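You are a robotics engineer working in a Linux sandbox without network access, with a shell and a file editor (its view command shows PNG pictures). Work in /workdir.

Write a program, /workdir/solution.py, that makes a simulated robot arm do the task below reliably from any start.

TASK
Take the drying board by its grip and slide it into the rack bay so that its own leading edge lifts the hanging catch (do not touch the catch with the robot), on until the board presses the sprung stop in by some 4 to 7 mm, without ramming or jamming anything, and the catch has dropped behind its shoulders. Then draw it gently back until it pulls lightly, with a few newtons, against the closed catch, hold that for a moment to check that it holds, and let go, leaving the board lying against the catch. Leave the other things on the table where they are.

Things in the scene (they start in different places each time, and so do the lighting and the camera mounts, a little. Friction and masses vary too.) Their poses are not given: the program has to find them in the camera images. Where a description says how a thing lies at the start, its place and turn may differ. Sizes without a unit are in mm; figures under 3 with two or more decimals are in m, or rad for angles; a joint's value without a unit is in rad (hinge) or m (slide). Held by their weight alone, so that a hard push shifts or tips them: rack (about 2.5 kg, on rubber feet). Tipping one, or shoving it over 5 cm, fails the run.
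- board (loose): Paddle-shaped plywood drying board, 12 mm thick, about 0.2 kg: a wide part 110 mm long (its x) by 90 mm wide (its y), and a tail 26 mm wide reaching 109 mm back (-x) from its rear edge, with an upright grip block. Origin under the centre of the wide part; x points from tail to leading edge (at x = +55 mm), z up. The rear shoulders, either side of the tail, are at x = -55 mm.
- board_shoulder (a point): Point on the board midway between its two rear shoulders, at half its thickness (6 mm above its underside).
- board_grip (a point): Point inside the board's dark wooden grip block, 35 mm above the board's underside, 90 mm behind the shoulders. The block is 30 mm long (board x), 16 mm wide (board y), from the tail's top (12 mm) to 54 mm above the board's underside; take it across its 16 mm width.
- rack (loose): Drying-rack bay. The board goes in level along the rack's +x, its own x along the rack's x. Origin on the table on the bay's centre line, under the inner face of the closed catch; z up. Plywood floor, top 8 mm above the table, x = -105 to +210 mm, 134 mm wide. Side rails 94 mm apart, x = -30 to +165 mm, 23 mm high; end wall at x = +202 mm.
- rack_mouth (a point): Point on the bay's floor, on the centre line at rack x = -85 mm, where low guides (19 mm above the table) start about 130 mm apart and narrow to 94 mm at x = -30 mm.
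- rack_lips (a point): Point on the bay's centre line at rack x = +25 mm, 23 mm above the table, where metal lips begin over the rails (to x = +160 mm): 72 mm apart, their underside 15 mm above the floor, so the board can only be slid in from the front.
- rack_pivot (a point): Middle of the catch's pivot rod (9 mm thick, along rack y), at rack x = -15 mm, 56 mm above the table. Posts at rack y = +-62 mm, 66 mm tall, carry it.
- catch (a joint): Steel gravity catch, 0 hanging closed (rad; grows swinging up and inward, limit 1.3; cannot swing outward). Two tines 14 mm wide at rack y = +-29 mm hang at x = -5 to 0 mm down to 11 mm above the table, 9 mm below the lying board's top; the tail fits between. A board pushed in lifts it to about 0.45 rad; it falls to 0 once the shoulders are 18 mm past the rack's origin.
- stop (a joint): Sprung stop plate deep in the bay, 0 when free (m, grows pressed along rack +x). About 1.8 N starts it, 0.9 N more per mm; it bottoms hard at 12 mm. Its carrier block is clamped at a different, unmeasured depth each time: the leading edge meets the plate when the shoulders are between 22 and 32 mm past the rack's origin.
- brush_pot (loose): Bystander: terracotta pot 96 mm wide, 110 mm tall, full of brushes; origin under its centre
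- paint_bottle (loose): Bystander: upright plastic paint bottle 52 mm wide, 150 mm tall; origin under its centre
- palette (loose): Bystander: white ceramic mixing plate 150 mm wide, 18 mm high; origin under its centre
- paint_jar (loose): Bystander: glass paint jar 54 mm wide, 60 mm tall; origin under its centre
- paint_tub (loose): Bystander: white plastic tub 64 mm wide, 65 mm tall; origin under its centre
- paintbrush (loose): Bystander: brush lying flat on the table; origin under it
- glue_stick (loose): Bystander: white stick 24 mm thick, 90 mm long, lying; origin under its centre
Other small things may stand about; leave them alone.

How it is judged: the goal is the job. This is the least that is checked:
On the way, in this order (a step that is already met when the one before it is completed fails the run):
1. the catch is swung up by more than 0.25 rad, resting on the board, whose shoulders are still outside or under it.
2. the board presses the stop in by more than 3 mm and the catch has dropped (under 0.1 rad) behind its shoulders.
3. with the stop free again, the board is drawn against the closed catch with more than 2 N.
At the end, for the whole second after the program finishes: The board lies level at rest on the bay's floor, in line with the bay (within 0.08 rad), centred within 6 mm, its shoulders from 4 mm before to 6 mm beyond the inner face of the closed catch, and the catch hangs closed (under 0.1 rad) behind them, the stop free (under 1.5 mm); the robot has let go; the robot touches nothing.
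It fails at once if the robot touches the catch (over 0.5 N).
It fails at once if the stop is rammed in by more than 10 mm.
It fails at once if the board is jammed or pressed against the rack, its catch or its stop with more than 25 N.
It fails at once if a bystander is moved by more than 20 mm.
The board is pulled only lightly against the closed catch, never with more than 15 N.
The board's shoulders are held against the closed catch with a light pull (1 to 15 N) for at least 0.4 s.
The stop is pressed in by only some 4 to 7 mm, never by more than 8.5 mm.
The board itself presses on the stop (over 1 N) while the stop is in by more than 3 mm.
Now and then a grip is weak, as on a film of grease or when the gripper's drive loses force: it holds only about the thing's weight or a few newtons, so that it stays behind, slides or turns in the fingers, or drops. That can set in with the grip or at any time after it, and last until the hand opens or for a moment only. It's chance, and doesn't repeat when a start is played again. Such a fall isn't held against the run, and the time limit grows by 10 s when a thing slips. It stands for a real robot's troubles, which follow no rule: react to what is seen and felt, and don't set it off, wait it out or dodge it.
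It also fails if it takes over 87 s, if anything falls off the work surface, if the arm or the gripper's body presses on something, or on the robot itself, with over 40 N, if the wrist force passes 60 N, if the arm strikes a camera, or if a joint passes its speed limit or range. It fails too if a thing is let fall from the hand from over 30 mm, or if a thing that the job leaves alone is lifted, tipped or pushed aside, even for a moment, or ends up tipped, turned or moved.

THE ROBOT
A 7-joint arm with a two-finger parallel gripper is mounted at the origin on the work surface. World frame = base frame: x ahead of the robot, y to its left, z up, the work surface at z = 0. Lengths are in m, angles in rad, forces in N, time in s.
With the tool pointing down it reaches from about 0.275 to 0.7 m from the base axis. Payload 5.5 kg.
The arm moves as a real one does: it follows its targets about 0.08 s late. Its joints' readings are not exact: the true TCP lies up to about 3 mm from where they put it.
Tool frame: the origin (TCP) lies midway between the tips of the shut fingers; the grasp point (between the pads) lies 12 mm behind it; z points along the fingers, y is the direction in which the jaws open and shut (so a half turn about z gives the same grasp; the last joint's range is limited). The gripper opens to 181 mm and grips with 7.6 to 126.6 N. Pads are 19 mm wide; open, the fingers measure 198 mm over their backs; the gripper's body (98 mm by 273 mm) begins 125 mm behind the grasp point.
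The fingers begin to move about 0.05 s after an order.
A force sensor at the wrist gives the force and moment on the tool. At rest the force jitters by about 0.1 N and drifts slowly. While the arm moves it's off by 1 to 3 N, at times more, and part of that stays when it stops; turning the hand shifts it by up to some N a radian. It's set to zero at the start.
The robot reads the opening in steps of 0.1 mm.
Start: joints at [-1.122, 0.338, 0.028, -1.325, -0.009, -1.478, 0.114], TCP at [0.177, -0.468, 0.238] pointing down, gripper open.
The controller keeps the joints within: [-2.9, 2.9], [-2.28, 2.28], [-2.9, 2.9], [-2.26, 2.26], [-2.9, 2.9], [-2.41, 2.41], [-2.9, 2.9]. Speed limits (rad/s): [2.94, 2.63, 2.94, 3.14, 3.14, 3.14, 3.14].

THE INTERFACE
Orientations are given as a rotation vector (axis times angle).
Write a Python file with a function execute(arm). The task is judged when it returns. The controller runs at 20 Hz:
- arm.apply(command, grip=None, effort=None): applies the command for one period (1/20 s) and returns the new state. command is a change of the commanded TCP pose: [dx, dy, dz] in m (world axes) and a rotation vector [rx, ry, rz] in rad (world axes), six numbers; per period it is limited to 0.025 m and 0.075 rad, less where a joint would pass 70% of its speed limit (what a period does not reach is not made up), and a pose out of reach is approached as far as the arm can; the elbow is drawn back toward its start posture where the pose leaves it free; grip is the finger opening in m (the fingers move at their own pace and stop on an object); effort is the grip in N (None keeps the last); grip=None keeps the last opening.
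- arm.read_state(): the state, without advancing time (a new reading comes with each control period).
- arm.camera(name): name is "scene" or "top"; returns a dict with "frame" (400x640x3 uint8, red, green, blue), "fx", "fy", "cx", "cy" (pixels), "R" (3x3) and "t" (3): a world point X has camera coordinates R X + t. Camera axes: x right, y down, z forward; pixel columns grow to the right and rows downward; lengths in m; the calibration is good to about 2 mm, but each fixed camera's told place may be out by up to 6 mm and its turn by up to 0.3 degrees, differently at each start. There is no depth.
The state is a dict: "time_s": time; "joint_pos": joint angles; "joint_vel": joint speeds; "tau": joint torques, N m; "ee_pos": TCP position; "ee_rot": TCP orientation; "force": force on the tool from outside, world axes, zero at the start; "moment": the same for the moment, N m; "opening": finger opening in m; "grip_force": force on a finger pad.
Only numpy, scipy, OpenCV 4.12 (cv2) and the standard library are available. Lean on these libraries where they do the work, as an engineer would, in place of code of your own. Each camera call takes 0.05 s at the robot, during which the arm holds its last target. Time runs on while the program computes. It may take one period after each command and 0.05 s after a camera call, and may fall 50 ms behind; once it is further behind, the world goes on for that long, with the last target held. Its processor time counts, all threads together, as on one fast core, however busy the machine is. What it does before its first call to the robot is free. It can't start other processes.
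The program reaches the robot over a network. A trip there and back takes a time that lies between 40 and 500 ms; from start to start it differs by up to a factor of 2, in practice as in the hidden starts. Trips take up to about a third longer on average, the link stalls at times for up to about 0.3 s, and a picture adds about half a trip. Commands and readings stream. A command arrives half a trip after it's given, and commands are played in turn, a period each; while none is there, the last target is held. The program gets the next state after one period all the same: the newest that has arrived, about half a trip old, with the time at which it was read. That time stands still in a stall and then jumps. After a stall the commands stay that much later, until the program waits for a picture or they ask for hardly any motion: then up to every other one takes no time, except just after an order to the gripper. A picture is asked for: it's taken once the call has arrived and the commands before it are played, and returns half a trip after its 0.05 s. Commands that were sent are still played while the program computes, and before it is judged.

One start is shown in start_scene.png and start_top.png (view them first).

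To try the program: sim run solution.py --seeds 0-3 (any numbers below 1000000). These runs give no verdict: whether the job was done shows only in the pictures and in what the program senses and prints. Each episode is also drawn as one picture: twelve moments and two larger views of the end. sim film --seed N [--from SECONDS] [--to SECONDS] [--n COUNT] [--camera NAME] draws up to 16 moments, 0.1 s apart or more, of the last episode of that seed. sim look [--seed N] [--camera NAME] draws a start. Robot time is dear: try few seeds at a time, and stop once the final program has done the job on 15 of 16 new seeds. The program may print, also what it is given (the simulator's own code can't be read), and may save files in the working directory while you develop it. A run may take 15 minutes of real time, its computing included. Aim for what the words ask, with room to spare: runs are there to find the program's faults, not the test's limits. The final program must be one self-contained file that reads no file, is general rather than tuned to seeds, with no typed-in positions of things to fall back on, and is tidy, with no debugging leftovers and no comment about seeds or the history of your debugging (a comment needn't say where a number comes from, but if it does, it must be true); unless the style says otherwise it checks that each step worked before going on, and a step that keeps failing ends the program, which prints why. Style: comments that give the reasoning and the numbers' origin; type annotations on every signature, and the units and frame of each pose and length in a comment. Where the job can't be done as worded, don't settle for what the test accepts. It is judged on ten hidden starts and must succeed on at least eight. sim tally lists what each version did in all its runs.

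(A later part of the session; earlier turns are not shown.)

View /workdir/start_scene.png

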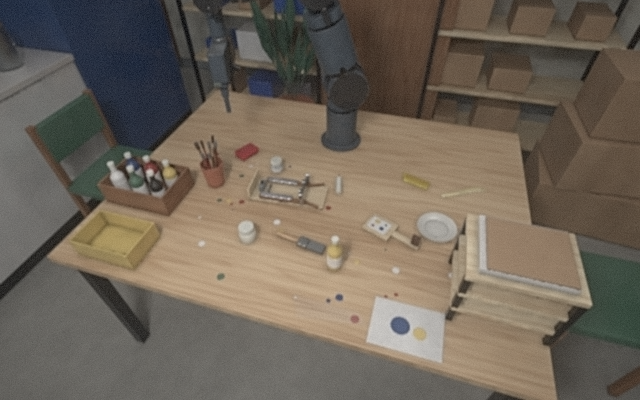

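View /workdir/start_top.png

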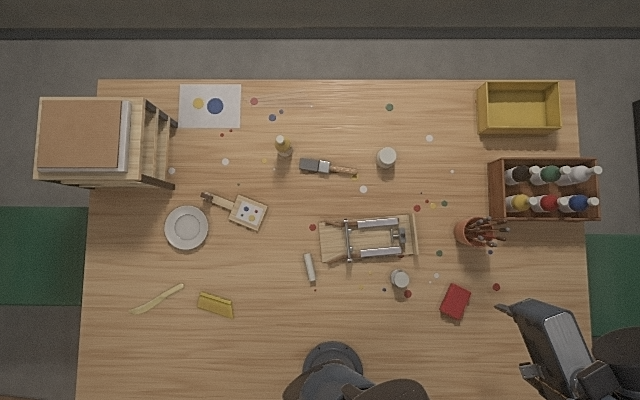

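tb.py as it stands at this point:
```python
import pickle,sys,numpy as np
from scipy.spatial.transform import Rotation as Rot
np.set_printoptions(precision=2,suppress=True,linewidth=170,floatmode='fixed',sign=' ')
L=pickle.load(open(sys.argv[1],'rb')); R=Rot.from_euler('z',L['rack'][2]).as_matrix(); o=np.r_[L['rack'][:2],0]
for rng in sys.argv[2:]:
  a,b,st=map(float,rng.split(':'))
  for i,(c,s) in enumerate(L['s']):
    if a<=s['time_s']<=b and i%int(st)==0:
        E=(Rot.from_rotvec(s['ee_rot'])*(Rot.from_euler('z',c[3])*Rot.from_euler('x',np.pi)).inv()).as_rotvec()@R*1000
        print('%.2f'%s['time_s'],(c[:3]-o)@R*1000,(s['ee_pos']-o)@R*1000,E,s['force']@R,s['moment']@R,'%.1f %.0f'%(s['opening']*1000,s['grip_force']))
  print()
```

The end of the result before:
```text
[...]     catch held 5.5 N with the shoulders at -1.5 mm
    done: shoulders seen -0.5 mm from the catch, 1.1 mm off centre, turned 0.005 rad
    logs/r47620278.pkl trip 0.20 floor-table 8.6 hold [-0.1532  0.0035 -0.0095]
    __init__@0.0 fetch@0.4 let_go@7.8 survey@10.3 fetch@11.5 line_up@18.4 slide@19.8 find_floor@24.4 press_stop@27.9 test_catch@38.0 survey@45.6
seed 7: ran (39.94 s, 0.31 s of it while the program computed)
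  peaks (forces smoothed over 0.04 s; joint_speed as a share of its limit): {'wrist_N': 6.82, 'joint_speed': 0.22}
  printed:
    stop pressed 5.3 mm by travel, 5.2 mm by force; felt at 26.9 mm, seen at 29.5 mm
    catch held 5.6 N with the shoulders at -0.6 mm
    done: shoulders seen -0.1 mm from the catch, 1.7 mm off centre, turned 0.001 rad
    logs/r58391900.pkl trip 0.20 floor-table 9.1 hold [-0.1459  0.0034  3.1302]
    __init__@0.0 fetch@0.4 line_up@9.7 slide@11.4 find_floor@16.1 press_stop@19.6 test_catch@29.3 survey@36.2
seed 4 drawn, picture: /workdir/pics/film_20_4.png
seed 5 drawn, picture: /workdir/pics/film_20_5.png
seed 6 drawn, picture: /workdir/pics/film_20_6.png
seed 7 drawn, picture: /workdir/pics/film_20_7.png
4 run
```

```bash
cd /workdir; python3 tb.py logs/r47620278.pkl 6.2:10.4:1; python3 pl.py logs/r58391900.pkl 0 70 a.png; python3 tb.py logs/r58391900.pkl 27.3:29.5:2 33.3:36.2:2
```

View /workdir/a.png

View /workdir/pics/film_20_6.png

```text
6.22 [-220.64  -93.98   23.00] [-220.47  -93.82   23.43] [ 1.22  0.19 -0.04] [ 0.22 -1.32 -0.58] [ 0.03  0.08 -0.03] 16.0 12
6.28 [-220.64  -93.98   23.00] [-220.46  -93.82   23.44] [ 1.22  0.17 -0.00] [ 0.17 -1.32 -0.52] [ 0.05  0.08 -0.03] 16.0 12
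6.33 [-220.64  -93.98   23.00] [-220.43  -93.83   23.43] [ 1.17  0.12 -0.03] [ 0.06 -1.27 -0.68] [ 0.06  0.08 -0.02] 16.0 12
6.38 [-220.64  -93.98   23.00] [-220.41  -93.85   23.43] [ 1.14  0.09  0.01] [ 0.70 -1.08 -0.43] [ 0.05 -0.12 -0.12] 15.6 100
6.42 [-220.64  -93.98   23.00] [-220.34  -93.89   23.42] [ 1.04 -0.01 -0.32] [ 0.29 -1.53 -0.48] [ 0.02  0.03 -0.08] 15.6 100
6.47 [-220.64  -93.98   23.05] [-220.33  -93.88   23.43] [ 1.04 -0.00 -0.21] [ 0.28 -1.33 -0.51] [ 0.04  0.03 -0.08] 15.6 100
6.53 [-220.64  -93.98   23.46] [-220.32  -93.89   23.42] [ 1.04 -0.01 -0.22] [ 0.38 -1.44 -0.94] [ 0.06  0.01 -0.07] 15.6 100
6.57 [-220.64  -93.98   24.46] [-220.33  -93.88   23.43] [ 1.05 -0.02 -0.18] [ 0.47 -1.37 -0.70] [ 0.06 -0.01 -0.06] 15.6 100
6.62 [-220.64  -93.98   26.05] [-220.32  -93.89   23.42] [ 1.03 -0.03 -0.16] [ 0.33 -1.16 -0.77] [ 0.08 -0.01 -0.08] 15.6 100
6.67 [-220.64  -93.98   28.00] [-220.33  -93.89   23.43] [ 1.03 -0.02 -0.18] [ 0.40 -1.36 -0.71] [ 0.09  0.00 -0.07] 15.6 100
6.72 [-220.64  -93.98   30.00] [-220.33  -93.90   23.43] [ 1.02 -0.02 -0.15] [ 0.43 -1.43 -0.87] [ 0.08  0.00 -0.08] 15.6 100
6.78 [-220.64  -93.98   32.00] [-220.30  -93.96   23.48] [ 0.87 -0.11 -0.11] [ 0.23 -1.13 -1.17] [ 0.05  0.04 -0.07] 15.6 100
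6.83 [-220.64  -93.98   34.00] [-220.21  -94.14   23.76] [ 0.46 -0.37 -0.03] [ 0.21 -1.33 -1.56] [-0.02  0.06 -0.04] 15.6 100
6.88 [-220.64  -93.98   36.00] [-219.99  -94.49   24.30] [-0.51 -1.03  0.01] [ 0.30 -1.26 -1.75] [-0.13  0.05 -0.03] 15.6 100
6.92 [-220.64  -93.98   38.00] [-219.70  -94.93   24.87] [-1.87 -1.99 -0.02] [ 0.57 -1.72 -1.88] [-0.23  0.01 -0.04] 15.6 100
6.97 [-220.64  -93.98   40.00] [-219.26  -95.54   25.92] [-3.97 -3.51 -0.05] [ 0.43 -1.85 -2.24] [-0.29 -0.02 -0.04] 15.6 100
7.03 [-220.64  -93.98   42.00] [-219.12  -95.73   27.44] [-4.78 -4.11 -0.06] [ 0.41 -2.04 -2.51] [-0.29 -0.02 -0.05] 15.6 100
7.08 [-220.64  -93.98   44.00] [-219.22  -95.55   29.58] [-4.42 -3.87 -0.08] [ 0.31 -2.11 -2.34] [-0.27  0.00 -0.04] 15.6 100
7.12 [-220.64  -93.98   46.00] [-219.46  -95.18   32.12] [-3.32 -3.12 -0.08] [ 0.38 -1.63 -1.88] [-0.26 -0.02 -0.03] 15.6 100
7.17 [-220.64  -93.98   48.00] [-219.76  -94.75   34.84] [-1.94 -2.15 -0.10] [ 0.66 -1.62 -1.63] [-0.25 -0.02 -0.03] 15.6 100
7.22 [-220.64  -93.98   49.98] [-219.98  -94.43   37.06] [-0.89 -1.39 -0.07] [ 0.33 -1.53 -2.14] [-0.24  0.00 -0.05] 15.6 100
7.28 [-220.64  -93.98   51.67] [-220.20  -94.12   39.97] [ 0.17 -0.64 -0.05] [ 0.42 -1.33 -1.90] [-0.26  0.01 -0.04] 15.6 100
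7.33 [-220.64  -93.98   52.80] [-220.31  -93.97   42.26] [ 0.71 -0.24 -0.06] [ 0.06 -1.72 -1.83] [-0.26 -0.00 -0.04] 15.6 100
7.38 [-220.64  -93.98   53.33] [-220.35  -93.93   44.37] [ 0.91 -0.08 -0.07] [ 0.34 -1.61 -2.04] [-0.25 -0.01 -0.03] 15.6 100
7.42 [-220.64  -93.98   53.42] [-220.34  -93.93   46.06] [ 0.93 -0.07 -0.08] [-0.06 -1.48 -1.91] [-0.24  0.01 -0.03] 15.6 100
7.47 [-220.65  -93.98   53.42] [-220.33  -93.96   48.36] [ 0.87 -0.10 -0.07] [ 0.57 -1.38 -2.40] [-0.26 -0.01 -0.04] 15.6 100
7.53 [-220.73  -93.91   53.42] [-220.33  -93.94   50.30] [ 0.91 -0.08 -0.05] [ 0.62 -1.55 -2.34] [-0.26 -0.00 -0.03] 15.6 100
7.58 [-220.95  -93.72   53.42] [-220.43  -93.81   52.07] [ 1.21  0.13  0.01] [ 0.77 -1.63 -1.93] [-0.26 -0.01 -0.04] 15.6 100
7.62 [-221.37  -93.36   53.42] [-220.59  -93.61   53.25] [ 1.71  0.50  0.31] [ 0.66 -1.14 -0.51] [-0.01 -0.05 -0.05] 15.6 75
7.67 [-222.05  -92.78   53.42] [-220.69  -93.33   54.23] [ 2.37  0.84  0.15] [ 0.06 -0.92 -0.58] [ 0.04  0.12  0.02] 15.9 19
7.72 [-223.03  -91.93   53.42] [-220.72  -93.36   54.49] [ 2.45  0.99  0.69] [ 0.19 -1.40 -1.18] [-0.03  0.02 -0.02] 15.4 100
7.78 [-224.35  -90.80   53.42] [-220.70  -93.43   54.63] [ 2.52  1.09  0.91] [ 0.27 -1.19 -1.35] [-0.06  0.01 -0.02] 15.4 100
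7.83 [-224.35  -90.80   53.42] [-220.72  -93.44   54.81] [ 2.64  1.22  0.80] [ 0.52 -1.50 -1.85] [-0.16 -0.03 -0.04] 15.4 100
7.88 [-224.35  -90.80   53.42] [-220.97  -93.23   55.16] [ 3.07  1.60  0.59] [ 0.33 -1.92 -2.08] [-0.31 -0.03 -0.04] 15.4 100
7.92 [-224.35  -90.80   53.42] [-221.53  -92.66   55.69] [ 3.99  2.30  0.46] [ 0.67 -1.39 -1.95] [-0.27 -0.03 -0.04] 15.4 100
7.97 [-224.35  -90.80   53.42] [-222.19  -91.98   56.05] [ 4.68  2.79  0.45] [ 0.70 -1.65 -1.67] [-0.27 -0.03 -0.04] 15.4 100
8.03 [-224.35  -90.80   53.42] [-223.37  -90.90   56.19] [ 4.99  2.97  0.81] [ 0.75 -1.93 -1.82] [-0.28 -0.03 -0.05] 15.4 100
8.07 [-224.35  -90.80   53.42] [-224.35  -90.10   55.96] [ 4.75  2.83  1.29] [ 0.51 -1.56 -2.12] [-0.23  0.03 -0.03] 15.4 100
8.12 [-224.35  -90.80   53.42] [-225.10  -89.66   55.30] [ 3.97  2.44  1.47] [-0.08 -1.32 -1.89] [-0.19  0.08 -0.04] 15.4 100
8.18 [-224.35  -90.80   53.42] [-224.93  -90.07   54.39] [ 2.37  1.29  1.02] [ 0.07 -1.43 -1.08] [ 0.03  0.11  0.04] 15.4 100
8.22 [-224.35  -90.80   53.42] [-224.56  -90.35   54.02] [ 1.65  0.60  0.26] [-0.25 -1.45 -0.64] [ 0.12  0.18  0.08] 15.4 100
8.27 [-224.35  -90.80   53.42] [-224.29  -90.49   53.91] [ 1.43  0.30 -0.45] [-0.07 -1.35 -0.40] [ 0.15  0.22  0.10] 15.4 100
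8.32 [-224.35  -90.80   53.42] [-224.06  -90.61   53.94] [ 1.43  0.18 -0.41] [-0.03 -1.23 -0.12] [ 0.21  0.16  0.06] 15.4 100
8.37 [-224.35  -90.80   53.42] [-223.95  -90.71   53.95] [ 1.40  0.14 -0.45] [-0.03 -1.27 -0.32] [ 0.21  0.17  0.06] 15.4 100
8.43 [-224.35  -90.80   53.42] [-223.98  -90.69   54.06] [ 1.43  0.23 -0.51] [-0.20 -1.60 -0.48] [ 0.13  0.11  0.02] 15.4 100
8.47 [-224.35  -90.80   53.42] [-224.07  -90.66   54.16] [ 1.37  0.24 -0.47] [ 0.15 -2.10 -0.16] [-0.09  0.07 -0.01] 15.4 100
8.53 [-224.35  -90.80   53.42] [-224.10  -90.65   54.13] [ 1.28  0.23 -0.52] [ 0.25 -1.87 -1.10] [-0.05 -0.03 -0.09] 16.0 12
8.57 [-224.35  -90.80   53.42] [-224.09  -90.64   54.07] [ 1.25  0.15 -0.59] [ 0.31 -1.64 -0.58] [-0.04 -0.03 -0.07] 16.0 12
8.62 [-224.35  -90.80   53.42] [-224.00  -90.70   53.96] [ 1.07 -0.02 -0.43] [ 0.53 -1.49 -0.59] [ 0.07 -0.00 -0.07] 16.0 12
8.68 [-224.35  -90.80   52.17] [-223.99  -90.70   53.91] [ 1.03 -0.05 -0.38] [ 0.36 -1.51 -0.59] [ 0.03  0.02 -0.06] 16.0 12
8.72 [-224.35  -90.80   50.92] [-224.01  -90.71   53.88] [ 1.00 -0.04 -0.36] [ 0.31 -1.81 -0.43] [ 0.01 -0.01 -0.06] 16.0 12
8.77 [-224.35  -90.80   49.67] [-224.03  -90.71   53.87] [ 1.01 -0.01 -0.33] [ 0.32 -1.98 -0.37] [-0.03 -0.02 -0.08] 16.0 12
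8.82 [-224.35  -90.80   48.42] [-224.03  -90.71   53.86] [ 1.02 -0.01 -0.31] [ 0.48 -2.19 -0.12] [-0.07 -0.04 -0.10] 16.0 12
8.88 [-224.35  -90.80   47.17] [-224.05  -90.71   53.86] [ 1.04  0.02 -0.27] [ 0.37 -2.24 -0.26] [-0.07 -0.06 -0.09] 16.0 12
8.93 [-224.35  -90.80   45.92] [-223.99  -90.76   53.76] [ 0.92 -0.11 -0.20] [ 0.13 -0.97 -0.17] [ 0.27  0.03 -0.07] 16.0 12
8.97 [-224.35  -90.80   44.67] [-223.79  -91.04   53.40] [ 0.22 -0.63  0.09] [-0.35 -0.72  0.23] [ 0.31  0.18  0.01] 16.0 12
9.03 [-224.35  -90.80   43.42] [-223.66  -91.38   52.44] [-0.96 -1.31  0.20] [ 0.29 -2.73  0.61] [-0.17  0.06  0.01] 16.0 12
9.07 [-224.35  -90.80   42.17] [-224.19  -90.75   51.57] [-0.03 -0.53 -0.11] [ 0.34 -2.43  0.19] [-0.09 -0.04 -0.07] 16.0 12
9.12 [-224.35  -90.80   40.92] [-225.02  -89.57   50.25] [ 1.84  0.71 -0.10] [ 0.54 -2.21  0.24] [-0.06 -0.08 -0.09] 16.0 12
9.17 [-224.35  -90.80   39.67] [-225.54  -88.82   49.35] [ 2.98  1.48 -0.08] [ 0.83 -2.42  0.33] [-0.07 -0.12 -0.10] 16.0 12
9.22 [-224.35  -90.80   38.42] [-226.12  -87.97   48.07] [ 4.31  2.39 -0.01] [ 0.75 -1.85  0.39] [-0.01 -0.10 -0.10] 16.0 12
9.28 [-224.35  -90.80   37.17] [-226.03  -88.09   46.65] [ 4.26  2.36  0.02] [ 0.58 -1.81  0.24] [-0.03 -0.05 -0.06] 16.0 12
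9.32 [-224.35  -90.80   35.92] [-225.68  -88.53   45.31] [ 3.73  1.94  0.16] [ 0.55 -1.05  0.13] [ 0.21 -0.00 -0.02] 16.0 12
9.38 [-224.35  -90.80   34.67] [-225.20  -89.17   43.48] [ 2.98  1.37  0.27] [ 0.29 -0.56 -0.14] [ 0.22  0.07  0.04] 16.0 12
9.43 [-224.35  -90.80   33.42] [-224.91  -89.62   42.01] [ 2.39  1.03  0.27] [ 0.01 -1.37 -0.23] [ 0.11  0.14  0.08] 16.0 12
9.47 [-224.35  -90.80   32.17] [-224.72  -89.98   40.61] [ 1.91  0.77  0.25] [-0.29 -2.33 -0.09] [-0.02  0.16  0.08] 16.0 12
9.53 [-224.35  -90.80   30.92] [-224.59  -90.21   39.25] [ 1.60  0.58  0.22] [-0.17 -2.33 -0.02] [-0.04  0.16  0.06] 16.0 12
9.57 [-224.35  -90.80   29.67] [-224.50  -90.34   37.91] [ 1.45  0.47  0.18] [-0.16 -2.25  0.13] [-0.05  0.14  0.06] 16.0 12
9.62 [-224.35  -90.80   28.42] [-224.42  -90.41   36.82] [ 1.37  0.38  0.14] [-0.06 -2.05  0.29] [-0.06  0.13  0.05] 16.0 12
9.67 [-224.35  -90.80   27.17] [-224.32  -90.50   35.50] [ 1.25  0.25  0.09] [ 0.13 -1.88  0.11] [-0.06  0.12  0.03] 16.0 12
9.72 [-224.35  -90.80   25.92] [-224.23  -90.57   33.99] [ 1.15  0.16 -0.01] [-0.21 -2.54  0.06] [-0.06  0.11  0.05] 16.0 12
9.78 [-224.35  -90.80   24.67] [-224.18  -90.60   32.71] [ 1.11  0.10 -0.06] [-0.23 -2.14  0.26] [-0.08  0.09  0.02] 16.0 12
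9.81 [-224.35  -90.80   24.67] [-224.14  -90.63   31.85] [ 1.07  0.06 -0.10] [ 0.06 -2.19  0.36] [-0.08  0.09  0.02] 16.0 12
9.88 [-224.35  -90.80   24.67] [-224.11  -90.67   30.16] [ 1.03  0.02 -0.13] [-0.16 -2.37  0.01] [-0.08  0.08  0.01] 16.0 12
9.93 [-224.35  -90.80   24.67] [-224.08  -90.68   28.90] [ 1.02  0.00 -0.14] [-0.06 -2.74  0.27] [-0.07  0.07 -0.01] 16.0 12
9.97 [-224.35  -90.80   24.67] [-224.06  -90.70   27.64] [ 0.99 -0.02 -0.16] [-0.00 -2.49 -0.14] [-0.09  0.06 -0.01] 16.0 12
10.03 [-224.35  -90.80   24.67] [-224.07  -90.61   26.53] [ 1.15 -0.01 -0.11] [-0.06 -4.03 26.39] [-0.72  0.15 -0.02] 16.0 12
10.07 [-224.35  -90.80   24.67] [-224.09  -90.41   25.79] [ 1.42 -0.06 -0.01] [-1.04  0.93  0.92] [ 0.27  0.15 -0.04] 16.2 0
10.12 [-224.35  -90.80   24.67] [-224.02  -90.56   25.07] [ 1.06 -0.17 -0.29] [ 0.32 -1.97 -0.25] [-0.08 -0.02 -0.04] 21.9 0
10.17 [-224.35  -90.80   24.67] [-223.84  -90.86   24.73] [ 0.46 -0.53 -0.31] [ 0.28 -2.04  0.07] [-0.09 -0.02 -0.04] 31.0 0
10.22 [-224.35  -90.80   24.67] [-223.78  -90.97   24.70] [ 0.37 -0.58 -0.24] [ 0.40 -1.68  0.46] [-0.05  0.00 -0.04] 43.1 0
10.28 [-224.35  -90.80   24.67] [-223.74  -91.05   24.73] [ 0.37 -0.56 -0.22] [ 0.13 -1.45  0.30] [-0.04 -0.01 -0.04] 50.8 0
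10.32 [-224.35  -90.80   24.80] [-223.71  -91.11   24.75] [ 0.37 -0.54 -0.20] [ 0.42 -1.77  0.43] [-0.06 -0.02 -0.04] 53.2 0
10.37 [-224.35  -90.80   25.88] [-223.67  -91.17   24.79] [ 0.39 -0.51 -0.19] [ 0.29 -1.87  0.16] [-0.05 -0.00 -0.04] 54.4 0

27.38 [-66.84   3.39  33.60] [-67.38   3.37  34.04] [ 0.02  1.06 -0.07] [ 0.36 -1.70 -2.37] [-0.03  0.20  0.02] 15.6 100
27.48 [-66.28   3.39  33.60] [-66.82   3.38  34.05] [ 0.03  1.06 -0.05] [ 0.41 -1.68 -2.36] [-0.04  0.20  0.01] 15.6 100
27.57 [-65.71   3.39  33.60] [-66.25   3.38  34.04] [ 0.03  1.06 -0.06] [ 0.38 -1.80 -2.40] [-0.04  0.22  0.02] 15.6 100
27.68 [-65.14   3.39  33.60] [-65.68   3.38  34.04] [ 0.04  1.06 -0.08] [ 0.53 -1.73 -2.28] [-0.04  0.21  0.02] 15.6 100
27.77 [-64.58   3.39  33.60] [-65.12   3.39  34.04] [ 0.03  1.05 -0.07] [ 0.33 -1.81 -2.17] [-0.03  0.20  0.03] 15.6 100
27.86 [-64.01   3.39  33.60] [-64.63   3.39  34.05] [ 0.04  1.04 -0.07] [ 0.48 -1.56 -1.88] [-0.05  0.20  0.03] 15.6 100
27.98 [-63.73   3.39  33.60] [-63.98   3.38  34.05] [ 0.04  1.06 -0.09] [ 0.57 -1.56 -2.03] [-0.05  0.20  0.02] 15.6 100
28.07 [-63.16   3.39  33.60] [-63.71   3.36  34.00] [-0.08  1.36 -0.02] [-1.31 -1.70 -1.82] [-0.04  0.69  0.02] 15.6 100
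28.18 [-62.59   3.39  33.60] [-63.64   3.42  33.97] [-0.03  1.63  0.03] [-1.73 -1.80 -1.41] [-0.08  0.70  0.00] 15.6 100
28.27 [-62.03   3.39  33.60] [-63.21   3.45  34.00] [ 0.10  1.83 -0.12] [-2.37 -1.67 -1.29] [-0.10  0.80 -0.01] 15.6 100
28.37 [-61.46   3.39  33.60] [-62.40   3.40  34.03] [-0.06  1.29  0.15] [-2.38 -1.91 -1.50] [-0.08  1.02 -0.00] 15.6 100
28.48 [-60.89   3.39  33.60] [-61.82   3.39  33.99] [-0.07  1.41  0.09] [-3.10 -1.77 -1.46] [-0.09  1.16 -0.02] 15.6 100
28.57 [-60.33   3.39  33.60] [-61.27   3.40  33.98] [-0.06  1.44  0.07] [-4.03 -1.95 -1.18] [-0.08  1.29 -0.00] 15.6 100
28.68 [-59.76   3.39  33.60] [-60.70   3.41  33.99] [-0.03  1.44  0.06] [-4.56 -1.89 -1.62] [-0.09  1.44 -0.01] 15.6 100
28.77 [-59.19   3.39  33.60] [-60.14   3.41  33.99] [-0.03  1.45  0.07] [-4.93 -1.75 -1.47] [-0.09  1.58 -0.01] 15.6 100
28.88 [-58.63   3.39  33.60] [-59.60   3.40  33.99] [-0.03  1.51  0.01] [-5.46 -1.94 -1.19] [-0.10  1.70 -0.01] 15.6 100
28.97 [-58.49   3.39  33.60] [-59.19   3.41  33.98] [-0.05  1.65  0.05] [-5.68 -1.94 -0.88] [-0.11  1.79 -0.02] 15.6 100
29.07 [-58.49   3.39  33.60] [-58.70   3.42  33.96] [-0.06  1.74  0.02] [-5.91 -1.92 -1.02] [-0.10  1.89 -0.01] 15.6 100
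29.18 [-58.49   3.39  33.60] [-58.67   3.43  33.92] [-0.09  1.82  0.03] [-6.05 -1.78 -0.92] [-0.11  1.89 -0.02] 15.6 100
29.27 [-58.64   3.39  33.60] [-58.71   3.46  33.91] [-0.11  1.82  0.22] [-6.13 -1.76 -0.80] [-0.15  1.88 -0.05] 15.6 100
29.38 [-59.39   3.39  33.60] [-58.73   3.49  33.91] [-0.11  1.80  0.35] [-6.10 -1.92 -0.93] [-0.19  1.89 -0.07] 15.6 100
29.48 [-60.74   3.39  33.60] [-58.74   3.50  33.91] [-0.11  1.82  0.38] [-6.12 -2.36 -0.77] [-0.19  1.88 -0.07] 15.6 100

33.38 [-90.40   3.38  33.60] [-89.92   3.38  34.04] [ 0.04  1.06 -0.07] [ 0.38 -1.56 -2.02] [-0.04  0.20  0.03] 15.6 100
33.48 [-90.53   3.38  33.60] [-90.06   3.37  34.04] [ 0.02  1.06 -0.07] [ 0.35 -1.36 -2.01] [-0.04  0.20  0.02] 15.6 100
33.58 [-90.67   3.38  33.60] [-90.18   3.38  34.05] [ 0.04  1.04 -0.07] [ 0.47 -1.34 -1.92] [-0.03  0.20  0.03] 15.6 100
33.67 [-90.80   3.38  33.60] [-90.31   3.37  34.04] [ 0.03  1.05 -0.09] [ 0.41 -1.67 -2.07] [-0.04  0.20  0.01] 15.6 100
33.77 [-90.93   3.38  33.60] [-90.44   3.38  34.05] [ 0.04  1.04 -0.09] [ 0.36 -1.59 -1.95] [-0.04  0.19  0.02] 15.6 100
33.88 [-91.07   3.38  33.60] [-90.60   3.38  34.05] [ 0.03  1.06 -0.05] [ 0.43 -1.74 -2.00] [-0.04  0.21  0.02] 15.6 100
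33.98 [-91.20   3.38  33.60] [-90.73   3.38  34.03] [ 0.03  1.06 -0.05] [ 0.53 -1.69 -2.26] [-0.04  0.19  0.02] 15.6 100
34.08 [-91.33   3.38  33.60] [-90.85   3.38  34.04] [ 0.03  1.05 -0.06] [ 0.44 -1.80 -2.08] [-0.04  0.21  0.01] 15.6 100
34.17 [-91.47   3.38  33.60] [-90.98   3.39  34.04] [ 0.07  1.04 -0.08] [ 0.22 -1.63 -1.95] [-0.04  0.21  0.02] 15.6 100
34.27 [-91.60   3.38  33.60] [-91.12   3.37  34.04] [ 0.02  1.05 -0.08] [ 0.50 -1.76 -2.01] [-0.03  0.20  0.02] 15.6 100
34.38 [-91.73   3.38  33.60] [-91.24   3.38  34.05] [ 0.05  1.04 -0.08] [ 0.37 -1.71 -1.99] [-0.03  0.20  0.02] 15.6 100
34.47 [-91.87   3.38  33.60] [-91.35   3.38  34.04] [ 0.04  1.02 -0.06] [ 0.89 -1.86 -2.62] [-0.07  0.05  0.03] 15.6 100
34.58 [-92.00   3.38  33.60] [-91.39   3.36  34.05] [ 0.05  0.92 -0.13] [ 1.59 -1.78 -2.43] [-0.05 -0.09  0.05] 15.6 100
34.67 [-92.09   3.38  33.60] [-91.41   3.35  34.07] [ 0.09  0.80 -0.20] [ 2.48 -1.53 -2.61] [-0.04 -0.36  0.05] 15.6 100
34.77 [-92.14   3.38  33.60] [-91.43   3.35  34.08] [ 0.13  0.72 -0.28] [ 3.20 -1.57 -2.86] [-0.01 -0.58  0.07] 15.6 100
34.88 [-92.16   3.38  33.60] [-91.46   3.35  34.08] [ 0.14  0.68 -0.29] [ 3.90 -1.57 -3.11] [-0.02 -0.77  0.06] 15.6 100
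34.97 [-92.17   3.38  33.60] [-91.46   3.33  34.07] [ 0.09  0.65 -0.31] [ 4.55 -1.65 -3.20] [-0.01 -0.93  0.08] 15.6 100
35.08 [-92.17   3.38  33.60] [-91.48   3.34  34.08] [ 0.10  0.64 -0.29] [ 5.13 -1.74 -3.50] [-0.00 -1.09  0.06] 15.6 100
35.17 [-92.17   3.38  33.60] [-91.48   3.34  34.08] [ 0.10  0.62 -0.25] [ 5.46 -1.57 -3.65] [-0.02 -1.20  0.07] 15.6 100
35.27 [-92.17   3.38  33.60] [-91.49   3.35  34.08] [ 0.10  0.62 -0.25] [ 5.91 -1.71 -3.60] [-0.03 -1.29  0.07] 15.6 100
35.38 [-92.17   3.38  33.60] [-91.48   3.34  34.08] [ 0.08  0.61 -0.25] [ 5.91 -1.61 -3.70] [-0.04 -1.30  0.06] 15.6 100
35.48 [-92.17   3.38  33.60] [-91.49   3.35  34.08] [ 0.10  0.60 -0.22] [ 6.02 -1.67 -3.68] [-0.04 -1.30  0.08] 15.6 100
35.58 [-92.17   3.38  33.59] [-91.50   3.34  34.07] [ 0.09  0.62 -0.23] [ 6.09 -1.93 -3.73] [-0.04 -1.34  0.07] 15.6 100
35.67 [-92.17   3.38  33.59] [-91.50   3.33  34.07] [ 0.06  0.61 -0.23] [ 6.12 -1.70 -3.83] [-0.05 -1.35  0.07] 15.6 100
35.77 [-92.17   3.38  33.59] [-91.50   3.35  34.08] [ 0.09  0.60 -0.20] [ 6.28 -1.77 -3.64] [-0.05 -1.37  0.07] 15.6 100
35.88 [-92.17   3.38  33.59] [-91.49   3.35  34.07] [ 0.09  0.61 -0.21] [ 6.13 -1.79 -3.70] [-0.06 -1.39  0.08] 15.6 100
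35.97 [-92.17   3.38  33.59] [-91.74   3.42  34.07] [ 0.20  0.96 -0.25] [ 0.01 -1.17  0.08] [ 0.04  0.05  0.01] 18.0 0
36.08 [-92.17   3.38  33.59] [-92.23   3.54  34.03] [ 0.28  1.44 -0.02] [ 0.53 -1.86  0.18] [-0.05 -0.01  0.02] 37.4 0
36.17 [-92.17   3.38  33.59] [-92.33   3.58  34.03] [ 0.29  1.46  0.14] [ 0.67 -1.67 -0.15] [-0.04  0.00  0.02] 52.4 0
```

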